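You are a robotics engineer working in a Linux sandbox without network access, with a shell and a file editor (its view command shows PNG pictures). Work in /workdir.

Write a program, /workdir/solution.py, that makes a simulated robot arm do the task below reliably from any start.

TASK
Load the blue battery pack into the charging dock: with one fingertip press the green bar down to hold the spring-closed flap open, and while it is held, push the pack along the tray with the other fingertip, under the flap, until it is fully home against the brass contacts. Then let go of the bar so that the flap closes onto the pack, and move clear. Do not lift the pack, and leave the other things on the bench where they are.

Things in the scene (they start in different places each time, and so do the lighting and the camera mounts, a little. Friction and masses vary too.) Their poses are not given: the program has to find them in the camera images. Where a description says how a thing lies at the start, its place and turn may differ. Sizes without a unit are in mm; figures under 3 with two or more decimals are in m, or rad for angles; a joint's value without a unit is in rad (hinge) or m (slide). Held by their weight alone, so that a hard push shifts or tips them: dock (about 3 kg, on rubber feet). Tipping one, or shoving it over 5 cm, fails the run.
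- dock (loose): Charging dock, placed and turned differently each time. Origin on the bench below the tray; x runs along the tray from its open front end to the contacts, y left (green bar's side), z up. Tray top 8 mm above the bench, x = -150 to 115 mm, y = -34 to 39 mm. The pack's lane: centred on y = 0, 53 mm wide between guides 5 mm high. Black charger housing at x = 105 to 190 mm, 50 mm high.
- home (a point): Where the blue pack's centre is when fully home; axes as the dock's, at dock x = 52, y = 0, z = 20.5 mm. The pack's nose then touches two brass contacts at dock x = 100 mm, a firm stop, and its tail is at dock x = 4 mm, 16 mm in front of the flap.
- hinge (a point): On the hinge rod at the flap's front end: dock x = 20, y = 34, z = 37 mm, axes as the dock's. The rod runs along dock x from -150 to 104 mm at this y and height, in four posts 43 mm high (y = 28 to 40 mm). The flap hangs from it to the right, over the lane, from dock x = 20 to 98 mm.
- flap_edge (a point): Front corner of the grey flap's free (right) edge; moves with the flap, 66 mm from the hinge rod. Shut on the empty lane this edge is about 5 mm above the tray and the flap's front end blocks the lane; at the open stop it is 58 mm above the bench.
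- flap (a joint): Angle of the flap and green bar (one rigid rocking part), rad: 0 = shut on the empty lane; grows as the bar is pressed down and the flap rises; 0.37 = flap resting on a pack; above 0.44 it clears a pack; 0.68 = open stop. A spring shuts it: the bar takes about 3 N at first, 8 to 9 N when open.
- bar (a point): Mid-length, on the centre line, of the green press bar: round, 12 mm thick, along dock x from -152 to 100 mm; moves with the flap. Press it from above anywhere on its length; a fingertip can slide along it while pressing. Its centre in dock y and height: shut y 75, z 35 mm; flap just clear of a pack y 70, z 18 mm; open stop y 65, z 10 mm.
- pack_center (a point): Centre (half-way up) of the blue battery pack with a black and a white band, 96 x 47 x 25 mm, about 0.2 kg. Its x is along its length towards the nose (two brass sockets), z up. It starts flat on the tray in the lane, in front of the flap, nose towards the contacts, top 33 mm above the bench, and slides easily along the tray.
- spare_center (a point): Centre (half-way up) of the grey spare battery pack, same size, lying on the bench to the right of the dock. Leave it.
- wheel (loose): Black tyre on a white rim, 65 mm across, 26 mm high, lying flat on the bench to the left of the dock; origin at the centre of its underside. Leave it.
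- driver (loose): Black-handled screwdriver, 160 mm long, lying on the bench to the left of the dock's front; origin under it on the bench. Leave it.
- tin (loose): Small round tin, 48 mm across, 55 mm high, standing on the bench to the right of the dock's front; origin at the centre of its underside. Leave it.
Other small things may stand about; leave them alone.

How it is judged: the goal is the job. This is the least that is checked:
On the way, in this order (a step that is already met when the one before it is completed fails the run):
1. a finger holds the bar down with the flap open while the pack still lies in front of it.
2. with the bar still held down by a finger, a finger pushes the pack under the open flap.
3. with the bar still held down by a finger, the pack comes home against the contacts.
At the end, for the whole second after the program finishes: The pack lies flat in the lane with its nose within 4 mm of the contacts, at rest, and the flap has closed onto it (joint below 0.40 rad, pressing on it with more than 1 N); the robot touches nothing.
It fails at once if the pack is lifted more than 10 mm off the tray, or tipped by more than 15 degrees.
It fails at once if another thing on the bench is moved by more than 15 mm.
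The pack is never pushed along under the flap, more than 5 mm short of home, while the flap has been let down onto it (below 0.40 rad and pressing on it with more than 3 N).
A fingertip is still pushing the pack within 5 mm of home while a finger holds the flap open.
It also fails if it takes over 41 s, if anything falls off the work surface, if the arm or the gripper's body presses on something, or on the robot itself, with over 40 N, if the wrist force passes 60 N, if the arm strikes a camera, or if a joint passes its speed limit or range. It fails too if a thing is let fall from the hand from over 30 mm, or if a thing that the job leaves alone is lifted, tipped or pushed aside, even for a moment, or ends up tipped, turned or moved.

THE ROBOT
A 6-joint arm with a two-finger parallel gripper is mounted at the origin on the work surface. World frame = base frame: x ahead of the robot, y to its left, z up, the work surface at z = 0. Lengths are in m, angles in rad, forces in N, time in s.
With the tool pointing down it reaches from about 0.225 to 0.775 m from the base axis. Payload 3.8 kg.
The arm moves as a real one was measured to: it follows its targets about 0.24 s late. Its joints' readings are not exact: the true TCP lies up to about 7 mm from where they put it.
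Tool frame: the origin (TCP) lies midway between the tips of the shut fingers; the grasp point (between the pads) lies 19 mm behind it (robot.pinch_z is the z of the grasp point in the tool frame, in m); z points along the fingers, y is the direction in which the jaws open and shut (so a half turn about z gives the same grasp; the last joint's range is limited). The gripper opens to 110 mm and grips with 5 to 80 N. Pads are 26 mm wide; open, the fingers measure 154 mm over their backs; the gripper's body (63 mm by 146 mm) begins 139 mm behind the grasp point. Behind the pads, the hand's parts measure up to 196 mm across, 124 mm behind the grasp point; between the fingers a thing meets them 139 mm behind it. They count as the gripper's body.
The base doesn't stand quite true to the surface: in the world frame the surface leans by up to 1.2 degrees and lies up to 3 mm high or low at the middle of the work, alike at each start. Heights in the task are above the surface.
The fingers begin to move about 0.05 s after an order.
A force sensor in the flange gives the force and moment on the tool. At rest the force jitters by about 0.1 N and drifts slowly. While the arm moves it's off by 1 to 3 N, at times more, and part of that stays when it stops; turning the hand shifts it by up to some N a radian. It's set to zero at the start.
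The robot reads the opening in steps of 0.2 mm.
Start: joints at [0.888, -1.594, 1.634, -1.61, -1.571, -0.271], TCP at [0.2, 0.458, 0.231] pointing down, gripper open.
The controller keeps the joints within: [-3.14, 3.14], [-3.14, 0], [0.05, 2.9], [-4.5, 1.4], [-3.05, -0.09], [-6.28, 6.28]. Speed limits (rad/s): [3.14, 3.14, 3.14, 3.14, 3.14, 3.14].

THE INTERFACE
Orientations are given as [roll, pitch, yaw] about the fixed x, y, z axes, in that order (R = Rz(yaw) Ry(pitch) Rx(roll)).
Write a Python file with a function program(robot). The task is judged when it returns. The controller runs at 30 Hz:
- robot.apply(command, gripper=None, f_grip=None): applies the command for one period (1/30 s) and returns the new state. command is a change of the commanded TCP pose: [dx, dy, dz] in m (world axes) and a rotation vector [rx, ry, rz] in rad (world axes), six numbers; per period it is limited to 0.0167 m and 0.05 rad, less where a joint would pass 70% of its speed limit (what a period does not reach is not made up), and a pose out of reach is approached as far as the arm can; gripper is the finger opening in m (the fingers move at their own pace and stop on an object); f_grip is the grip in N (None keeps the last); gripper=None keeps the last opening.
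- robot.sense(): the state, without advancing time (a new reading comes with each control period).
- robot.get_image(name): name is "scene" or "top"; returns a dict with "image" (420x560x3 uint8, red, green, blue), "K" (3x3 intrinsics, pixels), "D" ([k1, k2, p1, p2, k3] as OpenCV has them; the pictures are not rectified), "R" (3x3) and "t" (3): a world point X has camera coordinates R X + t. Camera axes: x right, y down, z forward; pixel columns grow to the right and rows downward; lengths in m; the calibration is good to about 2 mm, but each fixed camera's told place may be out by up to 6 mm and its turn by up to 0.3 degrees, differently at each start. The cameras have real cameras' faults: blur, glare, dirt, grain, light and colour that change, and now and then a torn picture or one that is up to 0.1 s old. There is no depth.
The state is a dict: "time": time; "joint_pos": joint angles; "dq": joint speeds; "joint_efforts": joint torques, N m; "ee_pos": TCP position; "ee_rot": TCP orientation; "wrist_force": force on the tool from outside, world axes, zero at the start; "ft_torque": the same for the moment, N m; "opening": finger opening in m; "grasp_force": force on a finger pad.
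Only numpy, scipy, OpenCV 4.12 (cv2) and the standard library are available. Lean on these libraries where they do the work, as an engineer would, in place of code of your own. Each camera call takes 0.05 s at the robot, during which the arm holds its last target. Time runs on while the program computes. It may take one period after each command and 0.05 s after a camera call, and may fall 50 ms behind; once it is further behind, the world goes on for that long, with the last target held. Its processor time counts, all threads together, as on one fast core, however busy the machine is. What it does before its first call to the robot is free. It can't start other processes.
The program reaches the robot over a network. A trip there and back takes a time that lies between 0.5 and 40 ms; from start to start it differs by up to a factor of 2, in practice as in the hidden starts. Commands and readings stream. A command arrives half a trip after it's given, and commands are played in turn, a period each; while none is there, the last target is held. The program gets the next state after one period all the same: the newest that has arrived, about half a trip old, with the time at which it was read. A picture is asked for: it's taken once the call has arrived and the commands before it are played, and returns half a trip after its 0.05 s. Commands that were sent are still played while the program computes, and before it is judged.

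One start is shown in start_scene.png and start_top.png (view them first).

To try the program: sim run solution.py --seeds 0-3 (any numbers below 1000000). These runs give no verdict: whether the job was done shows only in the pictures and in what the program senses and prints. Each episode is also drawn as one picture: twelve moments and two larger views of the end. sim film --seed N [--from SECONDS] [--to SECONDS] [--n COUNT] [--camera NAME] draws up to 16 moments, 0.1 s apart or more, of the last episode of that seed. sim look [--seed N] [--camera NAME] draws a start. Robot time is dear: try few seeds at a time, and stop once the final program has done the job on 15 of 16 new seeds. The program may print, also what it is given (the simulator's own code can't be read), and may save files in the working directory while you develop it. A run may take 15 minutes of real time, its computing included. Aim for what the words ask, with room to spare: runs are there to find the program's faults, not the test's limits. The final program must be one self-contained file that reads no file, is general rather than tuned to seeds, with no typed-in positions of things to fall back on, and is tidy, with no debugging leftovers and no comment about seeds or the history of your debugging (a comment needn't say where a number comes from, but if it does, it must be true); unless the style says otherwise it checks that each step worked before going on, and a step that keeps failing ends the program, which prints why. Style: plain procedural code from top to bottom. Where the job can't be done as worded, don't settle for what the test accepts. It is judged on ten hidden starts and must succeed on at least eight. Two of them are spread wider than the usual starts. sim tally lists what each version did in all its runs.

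View /workdir/start_scene.png

View /workdir/start_top.png

```bash
cd /workdir; ls -la; sim --help; sim run --help; sim look --help; sim film --help; nproc; python3 -c "import cv2,scipy,sys;print(cv2.__version__,scipy.__version__,sys.version)"
```

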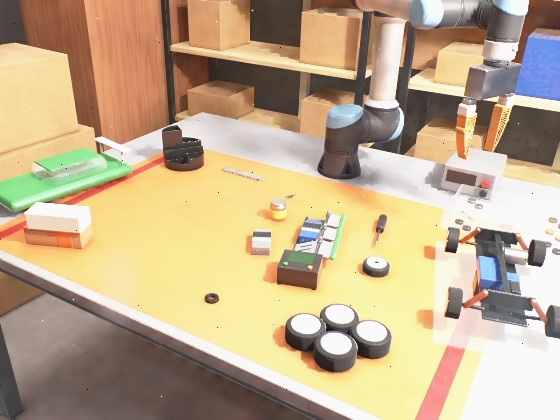

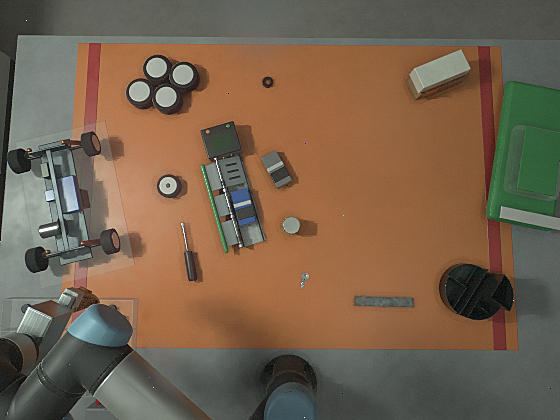

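```text
total 636
drwxr-xr-x  3 agent agent   4096 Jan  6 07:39 .
drwxr-xr-x 23 root  root    4096 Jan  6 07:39 ..
drwxr-xr-x  2 agent agent   4096 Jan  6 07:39 pics
-rw-r--r--  1 agent agent 263484 Jan  1  1970 start_scene.png
-rw-r--r--  1 agent agent 370920 Jan  1  1970 start_top.png
usage: sim [-h] {run,look,film,tally} ...

positional arguments:
  {run,look,film,tally}

options:
  -h, --help            show this help message and exit
usage: sim run [-h] [--seeds SEEDS] [--film] program

positional arguments:
  program

options:
  -h, --help     show this help message and exit
  --seeds SEEDS
  --film
usage: sim look [-h] [--seed SEED] [--camera CAMERA]

options:
  -h, --help       show this help message and exit
  --seed SEED
  --camera CAMERA
usage: sim film [-h] [--seed SEED] [--from START] [--to STOP] [--n N]
                [--camera CAMERA]

options:
  -h, --help       show this help message and exit
  --seed SEED
  --from START
  --to STOP
  --n N
  --camera CAMERA
4
4.12.0 1.16.1 3.13.15 (main, Aug  5 2026, 12:25:43) [GCC 15.3.0]
```

```bash
cd /workdir; for s in 1 2 3; do sim look --seed $s; done; ls pics; python3 -c "
import cv2
a=cv2.imread('start_top.png')[105:265,160:320];b=cv2.imread('start_scene.png')[180:300,250:370]
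cv2.imwrite('z.png',cv2.hconcat([cv2.resize(a,(800,800),interpolation=cv2.INTER_CUBIC),cv2.resize(b,(800,800),interpolation=cv2.INTER_CUBIC)]))"
```

View /workdir/z.png

```text
picture: /workdir/pics/look_1.png
picture: /workdir/pics/look_2.png
picture: /workdir/pics/look_3.png
look_1.png
look_2.png
look_3.png
```

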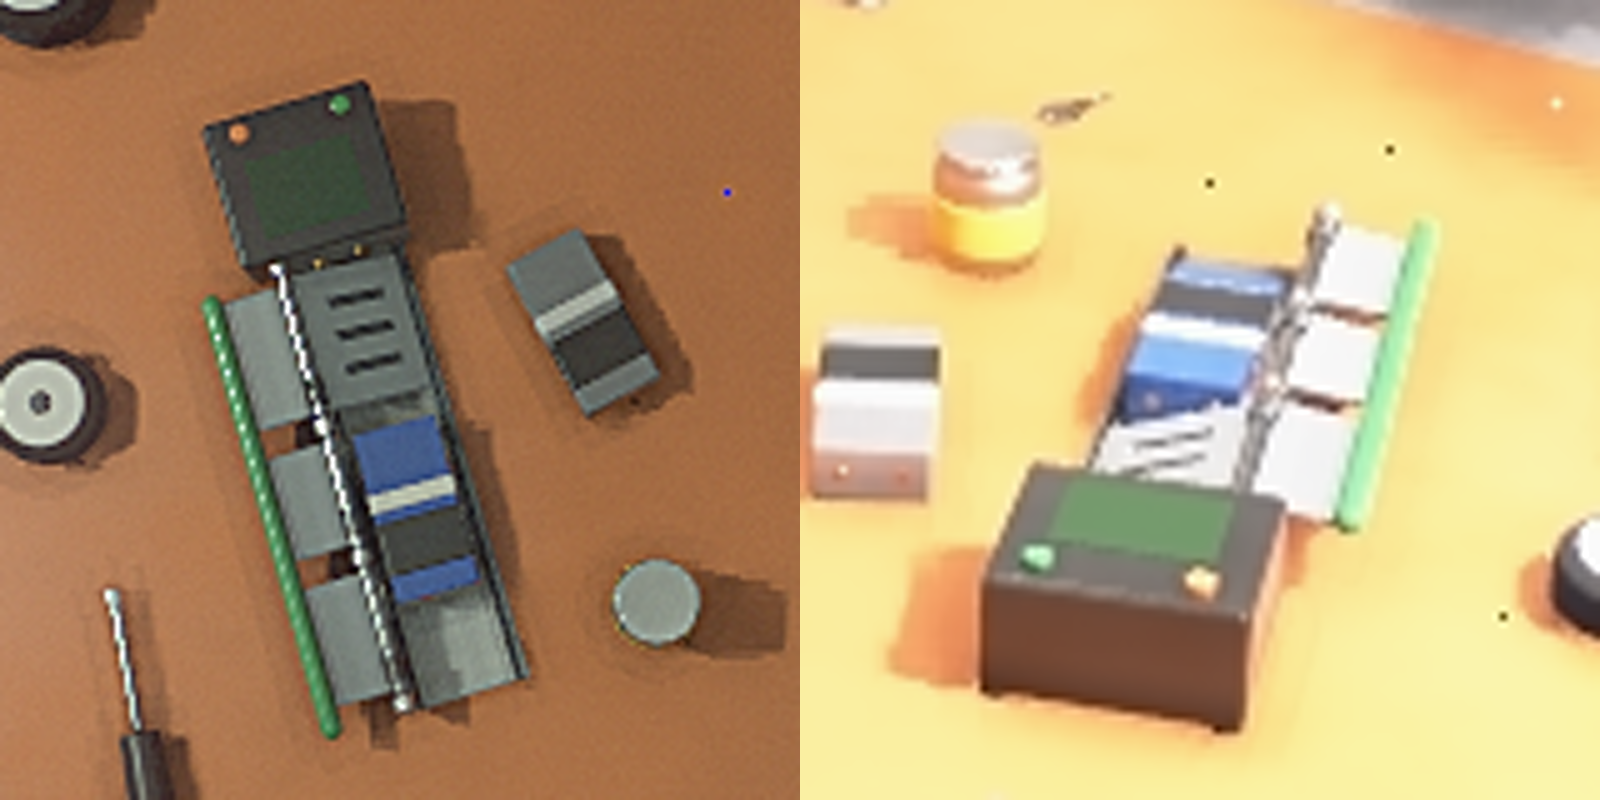

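View /workdir/pics/look_1.png

View /workdir/pics/look_2.png

View /workdir/pics/look_3.png

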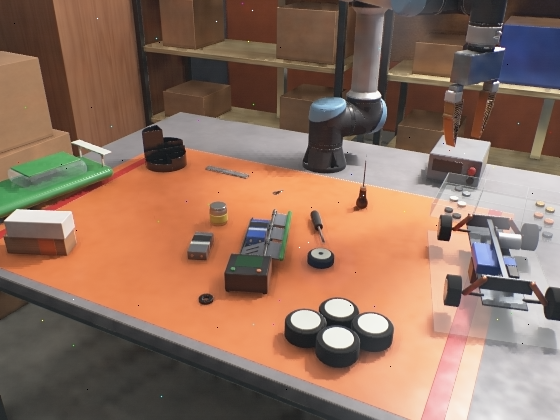

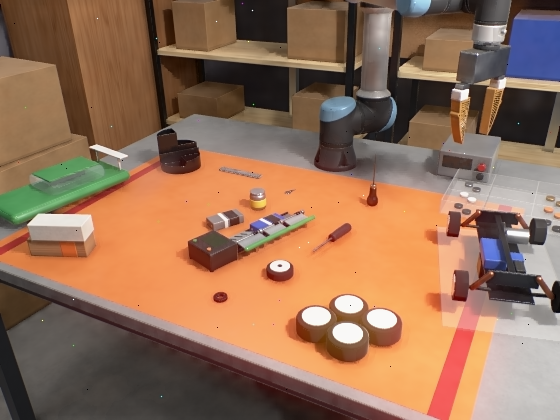

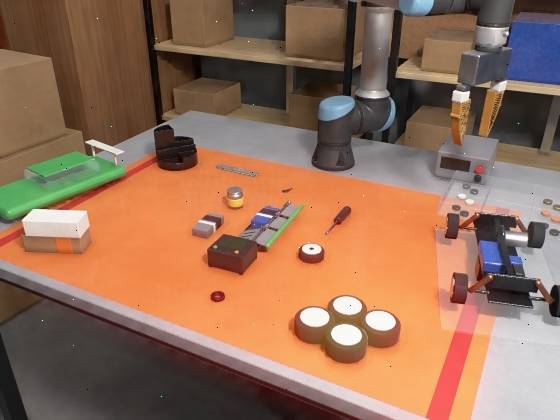

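```bash
cd /workdir; mkdir -p data; cat > grab.py <<'E'
import numpy as np, pickle, os, time
def program(robot):
    s=robot.sense()
    d={n:[robot.get_image(n) for _ in range(3)] for n in ("top","scene")}
    d['s']=s
    k=len(os.listdir('/workdir/data'))
    pickle.dump(d,open(f'/workdir/data/g{time.time():.3f}.pkl','wb'))
    print(k,s, robot.pinch_z, [a for a in dir(robot) if a[0]!='_'])
    for n in ("top","scene"):
        print({a:np.round(b,4).tolist() for a,b in d[n][0].items() if a!='image'})
E
time sim run grab.py --seeds 0-1; ls data; for c in hand wrist foo; do sim look --seed 1 --camera $c; done
```

```text
seed 0: ran (1.84 s)
  peaks (forces smoothed over 0.04 s; joint_speed as a share of its limit): {'wrist_N': 0.03, 'joint_speed': 0.0}
  printed:
    1 {'time': 0.0, 'joint_pos': array([ 0.8877  , -1.594296,  1.6338  , -1.610304, -1.5708  , -0.271308]), 'dq': array([ 0.00104595, -0.00052575, -0.00214437, -0.00070574, -0.00240113,
           -0.00016752]), 'joint_efforts': array([-5.55302035e-01, -2.29382092e+01, -2.45840189e+01, -2.87430254e+00,
           -4.78048591e-02,  1.55298034e-02]), 'ee_pos': array([0.20012118, 0.4582038 , 0.23110148]), 'ee_rot': array([-3.14158813e+00,  2.55445470e-06, -1.98258465e+00]), 'wrist_force': array([0., 0., 0.]), 'ft_torque': array([-4.62620944e-05, -6.50922448e-04,  3.93749758e-04]), 'grasp_force': 0.0, 'opening': 0.11044999999999999} -0.0189 ['MotionError', 'apply', 'get_image', 'pinch_z', 'sense']
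    {'K': [[428.3912, 0.0, 276.7963], [0.0, 428.3912, 189.9788], [0.0, 0.0, 1.0]], 'D': [0.0, 0.0, 0.0, 0.0, 0.0], 'R': [[-0.0073, -1.0, 0.0056], [-0.9936, 0.0066, -0.1126], [0.1126, -0.0064, -0.9936]], 't': [0.0358, 0.5184, 1.1361]}
    {'K': [[532.175, 0.0, 272.5], [0.0, 532.175, 216.9375], [0.0, 0.0, 1.0]], 'D': [0.0151, 0.0, 0.0, 0.0, 0.0], 'R': [[-0.4717, 0.8816, 0.0148], [0.4066, 0.2324, -0.8836], [-0.7824, -0.4107, -0.4681]], 't': [0.1919, -0.174, 1.8582]}
seed 1: ran (1.77 s)
  peaks (forces smoothed over 0.04 s; joint_speed as a share of its limit): {'wrist_N': 0.03, 'joint_speed': 0.0}
  printed:
    0 {'time': 0.0, 'joint_pos': array([ 0.8877  , -1.594296,  1.6338  , -1.610304, -1.5708  , -0.271296]), 'dq': array([-4.12910032e-04,  5.02645184e-04, -1.83322258e-03,  8.44690487e-05,
            1.65842589e-03,  1.67322640e-03]), 'joint_efforts': array([-5.46868812e-01, -2.29892048e+01, -2.45647714e+01, -2.86852722e+00,
           -4.83102774e-03,  3.61888952e-02]), 'ee_pos': array([0.20012118, 0.4582038 , 0.23110148]), 'ee_rot': array([-3.14158813e+00,  2.55450898e-06, -1.98259665e+00]), 'wrist_force': array([0., 0., 0.]), 'ft_torque': array([0.00754456, 0.00502942, 0.00284287]), 'grasp_force': 0.0, 'opening': 0.11044999999999999} -0.0189 ['MotionError', 'apply', 'get_image', 'pinch_z', 'sense']
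    {'K': [[428.3912, 0.0, 276.7963], [0.0, 428.3912, 189.9788], [0.0, 0.0, 1.0]], 'D': [0.0, 0.0, 0.0, 0.0, 0.0], 'R': [[-0.02, -0.9998, 0.0003], [-0.9924, 0.0198, -0.1216], [0.1216, -0.0028, -0.9926]], 't': [0.0573, 0.5135, 1.1546]}
    {'K': [[532.175, 0.0, 272.5], [0.0, 532.175, 216.9375], [0.0, 0.0, 1.0]], 'D': [0.0151, 0.0, 0.0, 0.0, 0.0], 'R': [[-0.453, 0.8914, 0.014], [0.4006, 0.2176, -0.8901], [-0.7964, -0.3976, -0.4556]], 't': [0.1768, -0.1805, 1.8392]}
2 run
g1799221246.927.pkl
g1799221247.477.pkl

real	0m3.907s
user	0m0.021s
sys	0m0.011s
refused: cameras: scene, top
refused: cameras: scene, top
refused: cameras: scene, top
```

```bash
cd /workdir; cat > fing.py <<'E'
import numpy as np, pickle, cv2
from scipy.spatial.transform import Rotation as Rot
def program(robot):
    s=robot.sense()
    P=s['ee_pos'].copy(); R=Rot.from_euler('xyz',s['ee_rot'])
    def move(p,r,T,g=None):
        nonlocal P,R
        n=int(T*30); d=p-P; w=(r*R.inv()).as_rotvec()
        u=np.diff((1-np.cos(np.linspace(0,np.pi,n+1)))/2)
        for k in u: robot.apply(np.r_[d*k,w*k],g)
        P,R=p,r
        for _ in range(15): s=robot.apply(np.zeros(6))
        print(s['ee_pos'],p,s['joint_pos'],s['wrist_force'],s['opening'])
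        return s
    out=[]
    move(np.array([.45,.1,.35]),Rot.from_euler('xyz',[np.pi,0,np.pi]),2)
    r=Rot.from_euler('y',-np.pi/2)*R
    for ang,g in ((0,.06),(-45,.06),(-90,.06)):
        s=move(np.array([.56,.04,.85]),Rot.from_euler('x',ang,degrees=True)*r,3 if ang==0 else 1,g)
        out.append((s,[robot.get_image('top') for _ in range(4)],robot.get_image('scene')))
    pickle.dump(out,open('/workdir/fing.pkl','wb'))
E
sim run fing.py --seeds 2; python3 -c "
import pickle,cv2,numpy as np
o=pickle.load(open('fing.pkl','rb'))
ims=[np.median([i['image'] for i in a[1]],0).astype('uint8')[:,:,::-1] for a in o]
cv2.imwrite('z.png',cv2.hconcat(ims))"
```

View /workdir/z.png

```text
seed 2: ran (11.52 s)
  peaks (forces smoothed over 0.04 s; joint_speed as a share of its limit): {'wrist_N': 0.81, 'joint_speed': 0.36}
  printed:
    [0.44971634 0.10045705 0.34983789] [0.45 0.1  0.35] [-0.075288 -1.657632  1.387152 -1.300308 -1.5708   -0.076752] [-1.2250367  -0.690328   -0.50450213] 0.11044999999999999
    [0.55994738 0.04002213 0.84970754] [0.56 0.04 0.85] [-4.659720e-01 -1.964580e+00  1.445232e+00 -2.621196e+00 -1.104852e+00
     -4.680000e-04] [-1.81852119 -0.89368832 -0.3813486 ] 0.059925
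    [0.55999736 0.04000213 0.85000497] [0.56 0.04 0.85] [-0.466008 -1.96428   1.445148 -2.622468 -1.10478  -0.781632] [-1.63373721 -1.01302039 -0.71138637] 0.059925
    [0.56000052 0.03999644 0.84999723] [0.56 0.04 0.85] [-0.466008 -1.96428   1.44516  -2.622468 -1.104792 -1.567032] [-1.59305304  0.0742284   0.63799414] 0.059925
seed 2 drawn, picture: /workdir/pics/film_3_2.png
1 run
```

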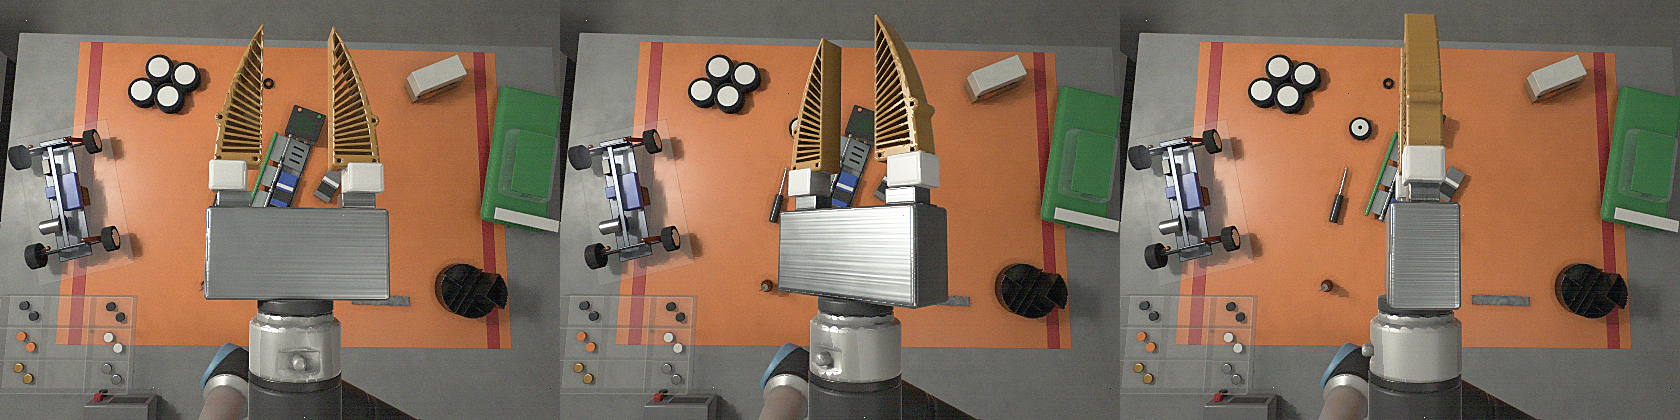

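```bash
cd /workdir; python3 -c "
import pickle,cv2,numpy as np
o=pickle.load(open('fing.pkl','rb'))
ims=[np.median([i['image'] for i in a[1]],0).astype('uint8')[0:180,200:390,::-1] for a in o]
for a in o:
  c=a[1][0];X=c['R']@a[0]['ee_pos']+c['t'];print(X,c['K']@X/X[2], X[2]/428)
cv2.imwrite('z.png',cv2.resize(cv2.hconcat([ims[0],ims[2]]),None,fx=5,fy=5,interpolation=cv2.INTER_CUBIC))"
```

View /workdir/z.png

```text
[ 0.01897988 -0.1338953   0.38269787] [298.04228867  40.09661676   1.        ] 0.000894153903136445
[ 0.01900956 -0.13397922  0.38240901] [298.09159139  39.88938202   1.        ] 0.0008934789886455116
[ 0.01901506 -0.13398135  0.38241722] [298.09728939  39.89022343   1.        ] 0.0008934981850274081
```

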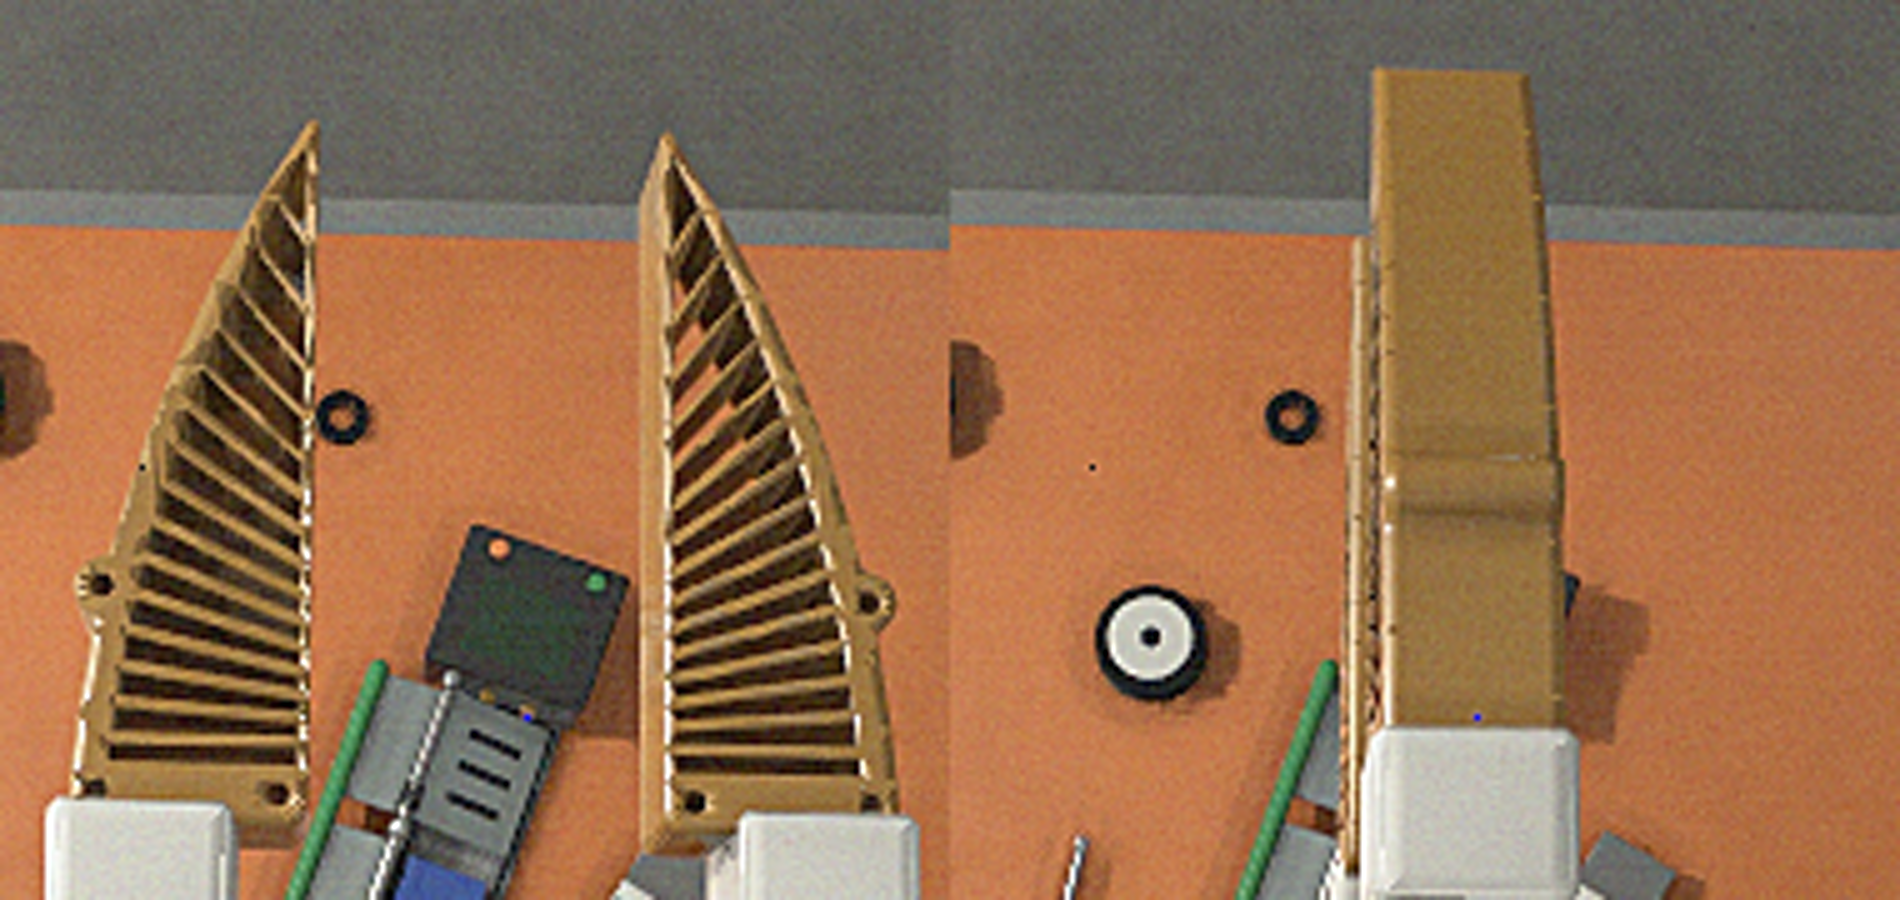

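```bash
cd /workdir; mkdir -p tops; for s in $(seq 0 47); do sim look --seed $s --camera top >/dev/null; cp pics/look_$s.png tops/$s.png 2>/dev/null || ls pics; done; python3 -c "
import cv2,numpy as np
ims=[cv2.imread(f'tops/{s}.png') for s in range(48)];print(ims[0].shape)
ims=[i[70:330,130:400] for i in ims]
for k in range(2): cv2.imwrite(f'z{k}.png',cv2.vconcat([cv2.hconcat(ims[k*24+r*6:k*24+r*6+6]) for r in range(4)]))"
```

View /workdir/z0.png

View /workdir/z1.png

```text
film_3_2.png
look_1.png
look_2.png
look_3.png
look_7.png
film_3_2.png
look_1.png
look_10.png
look_11.png
look_2.png
look_3.png
look_7.png
look_8.png
look_9.png
film_3_2.png
look_1.png
look_10.png
look_11.png
look_12.png
look_2.png
look_3.png
look_7.png
look_8.png
look_9.png
film_3_2.png
look_1.png
look_10.png
look_11.png
look_12.png
look_13.png
look_2.png
look_3.png
look_7.png
look_8.png
look_9.png
[ WARN:0@0.008] global loadsave.cpp:275 findDecoder imread_('tops/0.png'): can't open/read file: check file path/integrity
[ WARN:0@0.027] global loadsave.cpp:275 findDecoder imread_('tops/4.png'): can't open/read file: check file path/integrity
[ WARN:0@0.027] global loadsave.cpp:275 findDecoder imread_('tops/5.png'): can't open/read file: check file path/integrity
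[ WARN:0@0.027] global loadsave.cpp:275 findDecoder imread_('tops/6.png'): can't open/read file: check file path/integrity
Traceback (most recent call last):
  File "<string>", line 3, in <module>
    ims=[cv2.imread(f'tops/{s}.png') for s in range(48)];print(ims[0].shape)
                                                               ^^^^^^^^^^^^
AttributeError: 'NoneType' object has no attribute 'shape'
```

```text
The path /workdir/z0.png does not exist. Please provide a valid path.
```

```text
The path /workdir/z1.png does not exist. Please provide a valid path.
```

```bash
cd /workdir; for s in 0 4 5 6 1 2 3; do sim look --seed $s --camera top; done; ls pics tops | head -80
```

```text
picture: /workdir/pics/look_55.png
picture: /workdir/pics/look_56.png
picture: /workdir/pics/look_57.png
picture: /workdir/pics/look_58.png
picture: /workdir/pics/look_59.png
picture: /workdir/pics/look_60.png
picture: /workdir/pics/look_61.png
pics:
film_3_2.png
look_1.png
look_10.png
look_11.png
look_12.png
look_13.png
look_14.png
look_15.png
look_16.png
look_17.png
look_18.png
look_19.png
look_2.png
look_20.png
look_21.png
look_22.png
look_23.png
look_24.png
look_25.png
look_26.png
look_27.png
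look_28.png
look_29.png
look_3.png
look_30.png
look_31.png
look_32.png
look_33.png
look_34.png
look_35.png
look_36.png
look_37.png
look_38.png
look_39.png
look_40.png
look_41.png
look_42.png
look_43.png
look_44.png
look_45.png
look_46.png
look_47.png
look_48.png
look_49.png
look_50.png
look_51.png
look_52.png
look_53.png
look_54.png
look_55.png
look_56.png
look_57.png
look_58.png
look_59.png
look_60.png
look_61.png
look_7.png
look_8.png
look_9.png

tops:
1.png
10.png
11.png
12.png
13.png
14.png
15.png
16.png
17.png
18.png
19.png
2.png
20.png
21.png
22.png
23.png
24.png
25.png
```

```bash
cd /workdir; for s in $(seq 0 47); do cp pics/look_$((s+7)).png tops/$s.png; done; python3 -c "
import cv2,numpy as np
ims=[cv2.imread(f'tops/{s}.png') for s in range(48)];print(ims[0].shape)
ims=[i[70:330,130:400] for i in ims]
for k in range(2): cv2.imwrite(f'z{k}.png',cv2.vconcat([cv2.hconcat(ims[k*24+r*6:k*24+r*6+6]) for r in range(4)]))"
```

View /workdir/z0.png

View /workdir/z1.png

```text
(420, 560, 3)
```

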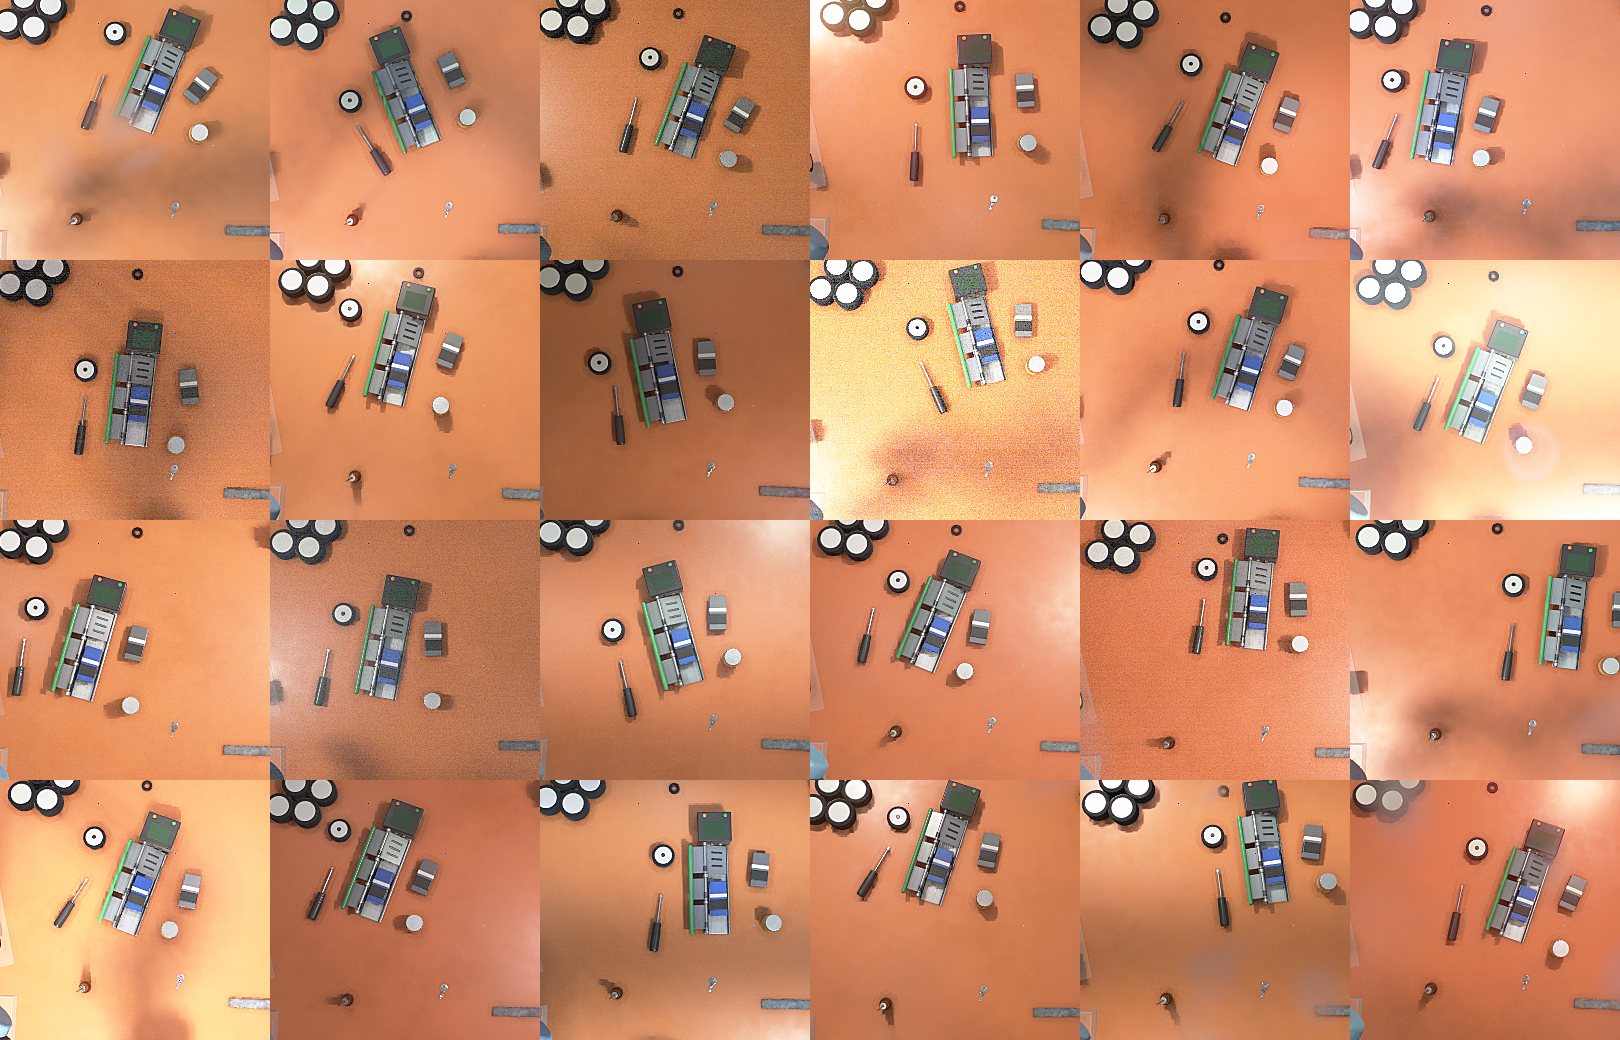

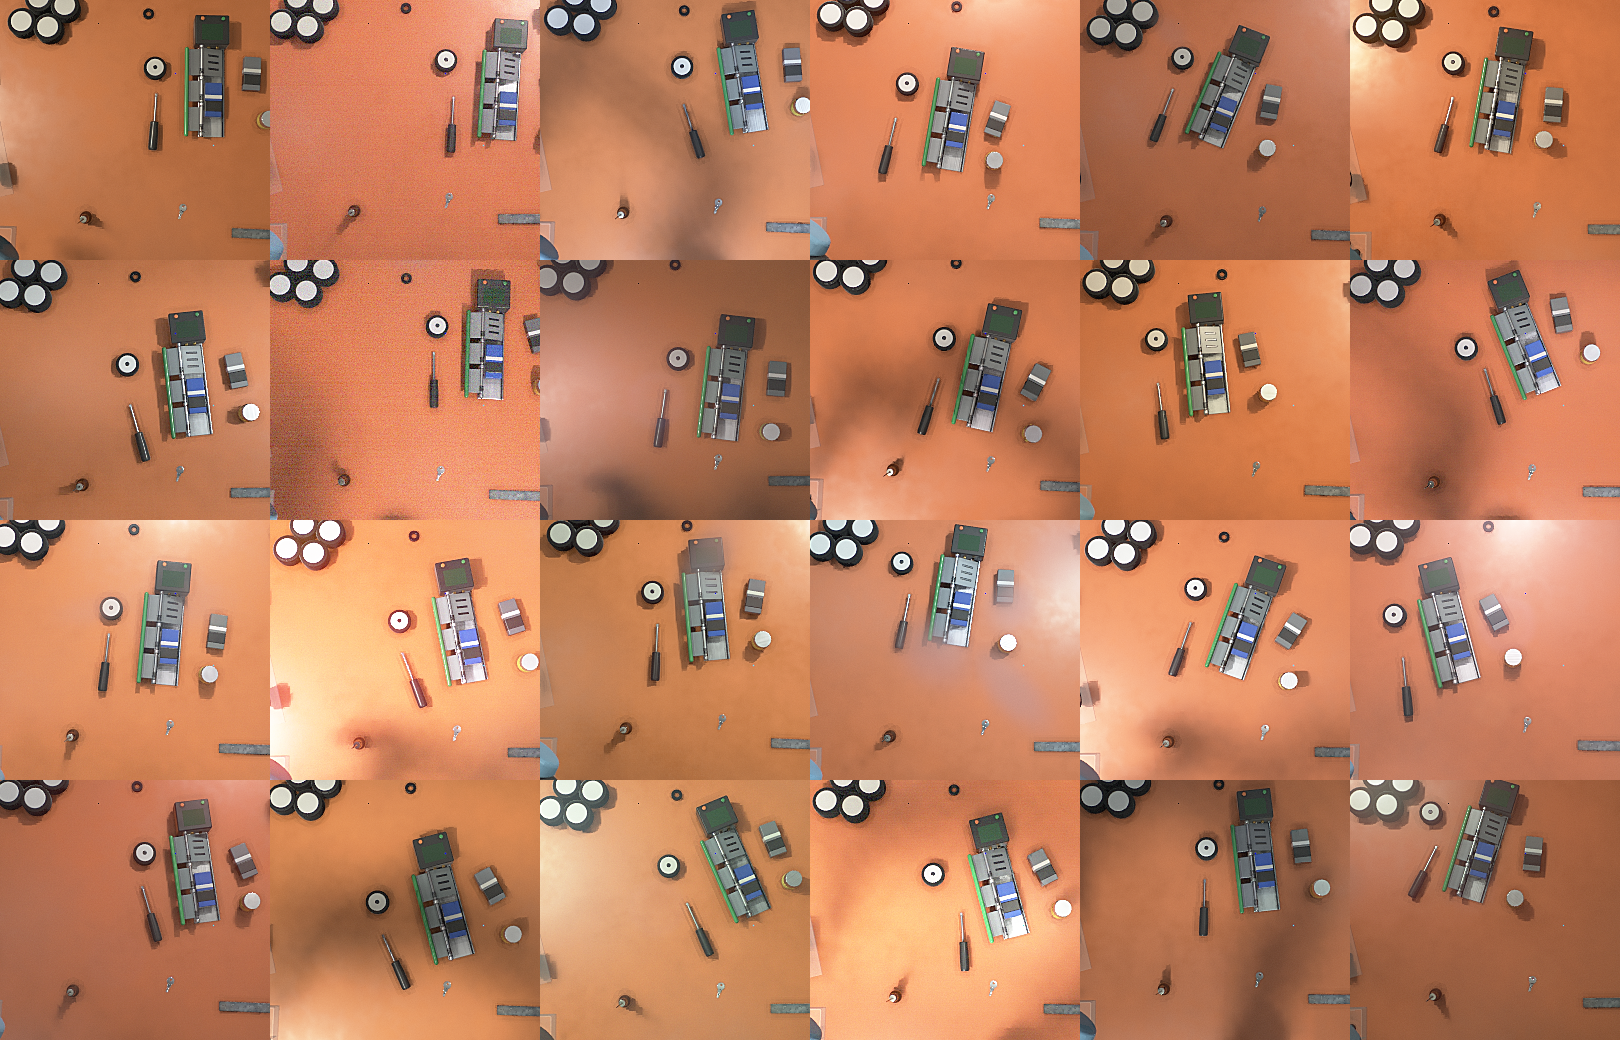

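```bash
cd /workdir; cat > vis.py <<'E'
import cv2, numpy as np
from scipy.ndimage import gaussian_filter1d
from scipy.spatial.transform import Rotation
MM=1e-3
BAR_Y,BAR_Z,BAR_X0,BAR_X1=75*MM,35*MM,-152*MM,100*MM

def plan_view(cam, origin, yaw, xs, ys, z):
    """The picture resampled on a level grid: rows follow xs and columns ys of the given frame."""
    grid = np.stack(np.meshgrid(xs, ys, [z], indexing="ij"), -1).reshape(-1, 3)
    seen = (Rotation.from_euler("z", yaw).apply(grid) + origin) @ cam["R"].T + cam["t"]
    flat = (seen[:, :2] / seen[:, 2:])
    pixels = cv2.projectPoints(seen, np.zeros(3), np.zeros(3), cam["K"], np.asarray(cam["D"], float))[0]
    pixels = pixels.reshape(len(xs), len(ys), 2).astype(np.float32)
    return cv2.remap(cam["image"], pixels, None, cv2.INTER_LINEAR).astype(np.float32)

def excess(view, channel):
    """By how much one colour channel tops the other two, as a share of the brightness."""
    others = np.delete(view, channel, axis=2).max(axis=2)
    return (view[..., channel] - others) / (view.max(axis=2) + 30)

def find_dock(cam):
    step=3*MM
    xs,ys=np.arange(.2,.85,step),np.arange(-.4,.4,step)
    view=plan_view(cam,np.zeros(3),0,xs,ys,BAR_Z)
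    green=cv2.GaussianBlur(excess(view,1),(0,0),.7).clip(0)
    thin=cv2.morphologyEx(green,cv2.MORPH_TOPHAT,np.ones((7,7)))
    mask=(thin>.04).astype(np.uint8)
    lines=cv2.HoughLinesP(mask,1,np.pi/360,30,minLineLength=40,maxLineGap=8)
    if lines is None: return None
    ends=lines.reshape(-1,2,2)[:,:,::-1]*step+[xs[0],ys[0]]
    a,b=max(ends,key=lambda e:np.linalg.norm(e[1]-e[0]))
    mid=np.r_[(a+b)/2,0]; yaw=np.arctan2(*(b-a)[::-1])
    along=np.arange(-.2,.2,MM); across=np.arange(-14,15)*MM
    for _ in range(3):
        g=excess(plan_view(cam,mid,yaw,along,across,BAR_Z),1).clip(0)**2
        w=g.sum(1)+1e-9; c=g@across/w
        keep=w>.25*np.percentile(w,70)
        slope,off=np.polyfit(along[keep],c[keep],1,w=np.sqrt(w[keep]))
        mid=mid+Rotation.from_euler('z',yaw).apply([0,off,0]); yaw+=np.arctan(slope)
    blue=excess(plan_view(cam,mid,yaw,along,np.r_[-90:-60:2,60:90:2]*MM,.033),2).clip(0)**2
    if blue[:,15:].sum()>blue[:,:15].sum(): yaw+=np.pi
    along=np.arange(-.25,.25,MM)
    g=excess(plan_view(cam,mid,yaw,along,np.arange(-3,4)*MM,BAR_Z),1).mean(1)
    edge=gaussian_filter1d(g,3,order=1)
    n=252
    i=np.argmax(edge[:-n]-edge[n:])
    cover=np.mean(g[i:i+n]>.02)
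    origin=mid+Rotation.from_euler('z',yaw).apply([along[i]-BAR_X0,-BAR_Y,0])
    return origin,(yaw+np.pi)%(2*np.pi)-np.pi,cover,edge[i],edge[i+n]
E
cat > t.py <<'E'
from vis import *
import pickle,glob,time
cam=pickle.load(open(sorted(glob.glob('data/g*'))[0],'rb'))['top'][0]
out=[]
for s in range(48):
    cam['image']=cv2.imread(f'tops/{s}.png')[:,:,::-1].copy()
    t=time.time();r=find_dock(cam);print(s,np.round(r[0],3),np.round(r[1:],3),round(time.time()-t,3))
    out.append(plan_view(cam,r[0],r[1],np.arange(200,-180,-1)*MM,np.arange(95,-45,-1)*MM,.033)[:,:,::-1].astype('uint8'))
cv2.imwrite('z.png',cv2.vconcat([cv2.hconcat(out[r*12:r*12+12]) for r in range(4)]))
E
python3 t.py
```

View /workdir/z.png

```text
0 [0.633 0.005 0.   ] [-0.405  0.893  0.021 -0.079] 0.047
1 [0.59  0.063 0.   ] [ 0.359  0.984  0.06  -0.066] 0.035
2 [0.56  0.011 0.   ] [-0.361  0.992  0.071 -0.083] 0.038
3 [ 0.565 -0.014  0.   ] [ 0.021  0.992  0.082 -0.075] 0.037
4 [0.539 0.002 0.   ] [-0.373  0.98   0.066 -0.067] 0.037
5 [0.548 0.183 0.   ] [-0.18   0.996  0.062 -0.077] 0.04
6 [0.486 0.067 0.   ] [-0.128  0.996  0.076 -0.087] 0.038
7 [0.599 0.081 0.   ] [-0.267  1.     0.083 -0.075] 0.039
8 [0.552 0.11  0.   ] [ 0.187  1.     0.073 -0.078] 0.053
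9 [ 0.657 -0.028  0.   ] [ 0.23   0.98   0.049 -0.052] 0.047
10 [ 0.581 -0.03   0.   ] [-0.327  0.988  0.078 -0.078] 0.039
11 [0.491 0.064 0.   ] [-0.386  0.98   0.053 -0.036] 0.041
12 [0.505 0.194 0.   ] [-0.279  1.     0.081 -0.081] 0.043
13 [0.504 0.114 0.   ] [-0.198  0.992  0.057 -0.072] 0.04
14 [0.545 0.071 0.   ] [ 0.25   1.     0.073 -0.077] 0.039
15 [0.577 0.086 0.   ] [-0.397  0.988  0.077 -0.08 ] 0.04
16 [ 0.639 -0.045  0.   ] [-0.126  0.984  0.072 -0.071] 0.038
17 [ 0.584 -0.167  0.   ] [-0.147  1.     0.077 -0.077] 0.039
18 [0.569 0.055 0.   ] [-0.374  0.992  0.05  -0.08 ] 0.037
19 [0.609 0.13  0.   ] [-0.369  0.988  0.077 -0.072] 0.037
20 [ 0.571 -0.039  0.   ] [-0.001  1.     0.069 -0.071] 0.037
21 [0.659 0.077 0.   ] [-0.331  1.     0.08  -0.062] 0.038
22 [ 0.662 -0.076  0.   ] [ 0.109  1.     0.068 -0.067] 0.038
23 [ 0.547 -0.044  0.   ] [-0.35   0.98   0.07  -0.058] 0.038
24 [ 0.617 -0.141  0.   ] [-0.041  0.996  0.086 -0.085] 0.038
25 [ 0.606 -0.212  0.   ] [-0.1    0.984  0.076 -0.058] 0.037
26 [ 0.63  -0.131  0.   ] [ 0.124  0.996  0.067 -0.069] 0.037
27 [0.525 0.041 0.   ] [-0.18   0.988  0.077 -0.075] 0.036
28 [0.589 0.033 0.   ] [-0.402  0.984  0.063 -0.073] 0.038
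29 [0.579 0.018 0.   ] [-0.189  1.     0.084 -0.075] 0.038
30 [ 0.512 -0.084  0.   ] [ 0.081  1.     0.068 -0.067] 0.039
31 [ 0.608 -0.171  0.   ] [-0.062  0.976  0.053 -0.066] 0.038
32 [ 0.499 -0.076  0.   ] [-0.139  1.     0.064 -0.069] 0.038
33 [ 0.526 -0.049  0.   ] [-0.239  1.     0.068 -0.06 ] 0.037
34 [0.574 0.085 0.   ] [ 0.086  0.988  0.078 -0.078] 0.037
35 [ 0.63  -0.047  0.   ] [ 0.352  1.     0.067 -0.065] 0.038
36 [ 0.542 -0.018  0.   ] [-0.108  1.     0.073 -0.062] 0.034
37 [ 0.549 -0.089  0.   ] [ 0.164  0.992  0.06  -0.07 ] 0.038
38 [ 0.611 -0.028  0.   ] [ 0.069  1.     0.081 -0.053] 0.037
39 [0.651 0.025 0.   ] [-0.162  0.984  0.029 -0.069] 0.037
40 [ 0.556 -0.017  0.   ] [-0.361  0.992  0.071 -0.081] 0.036
41 [0.554 0.167 0.   ] [ 0.242  1.     0.054 -0.067] 0.037
42 [ 0.604 -0.108  0.   ] [ 0.11   1.     0.076 -0.07 ] 0.037
43 [ 0.504 -0.04   0.   ] [ 0.237  1.     0.07  -0.058] 0.039
44 [ 0.618 -0.102  0.   ] [ 0.381  0.996  0.076 -0.072] 0.04
45 [ 0.562 -0.085  0.   ] [ 0.231  1.     0.062 -0.079] 0.037
46 [ 0.635 -0.055  0.   ] [ 0.087  0.996  0.075 -0.07 ] 0.035
47 [0.667 0.078 0.   ] [-0.305  1.     0.057 -0.061] 0.035
```

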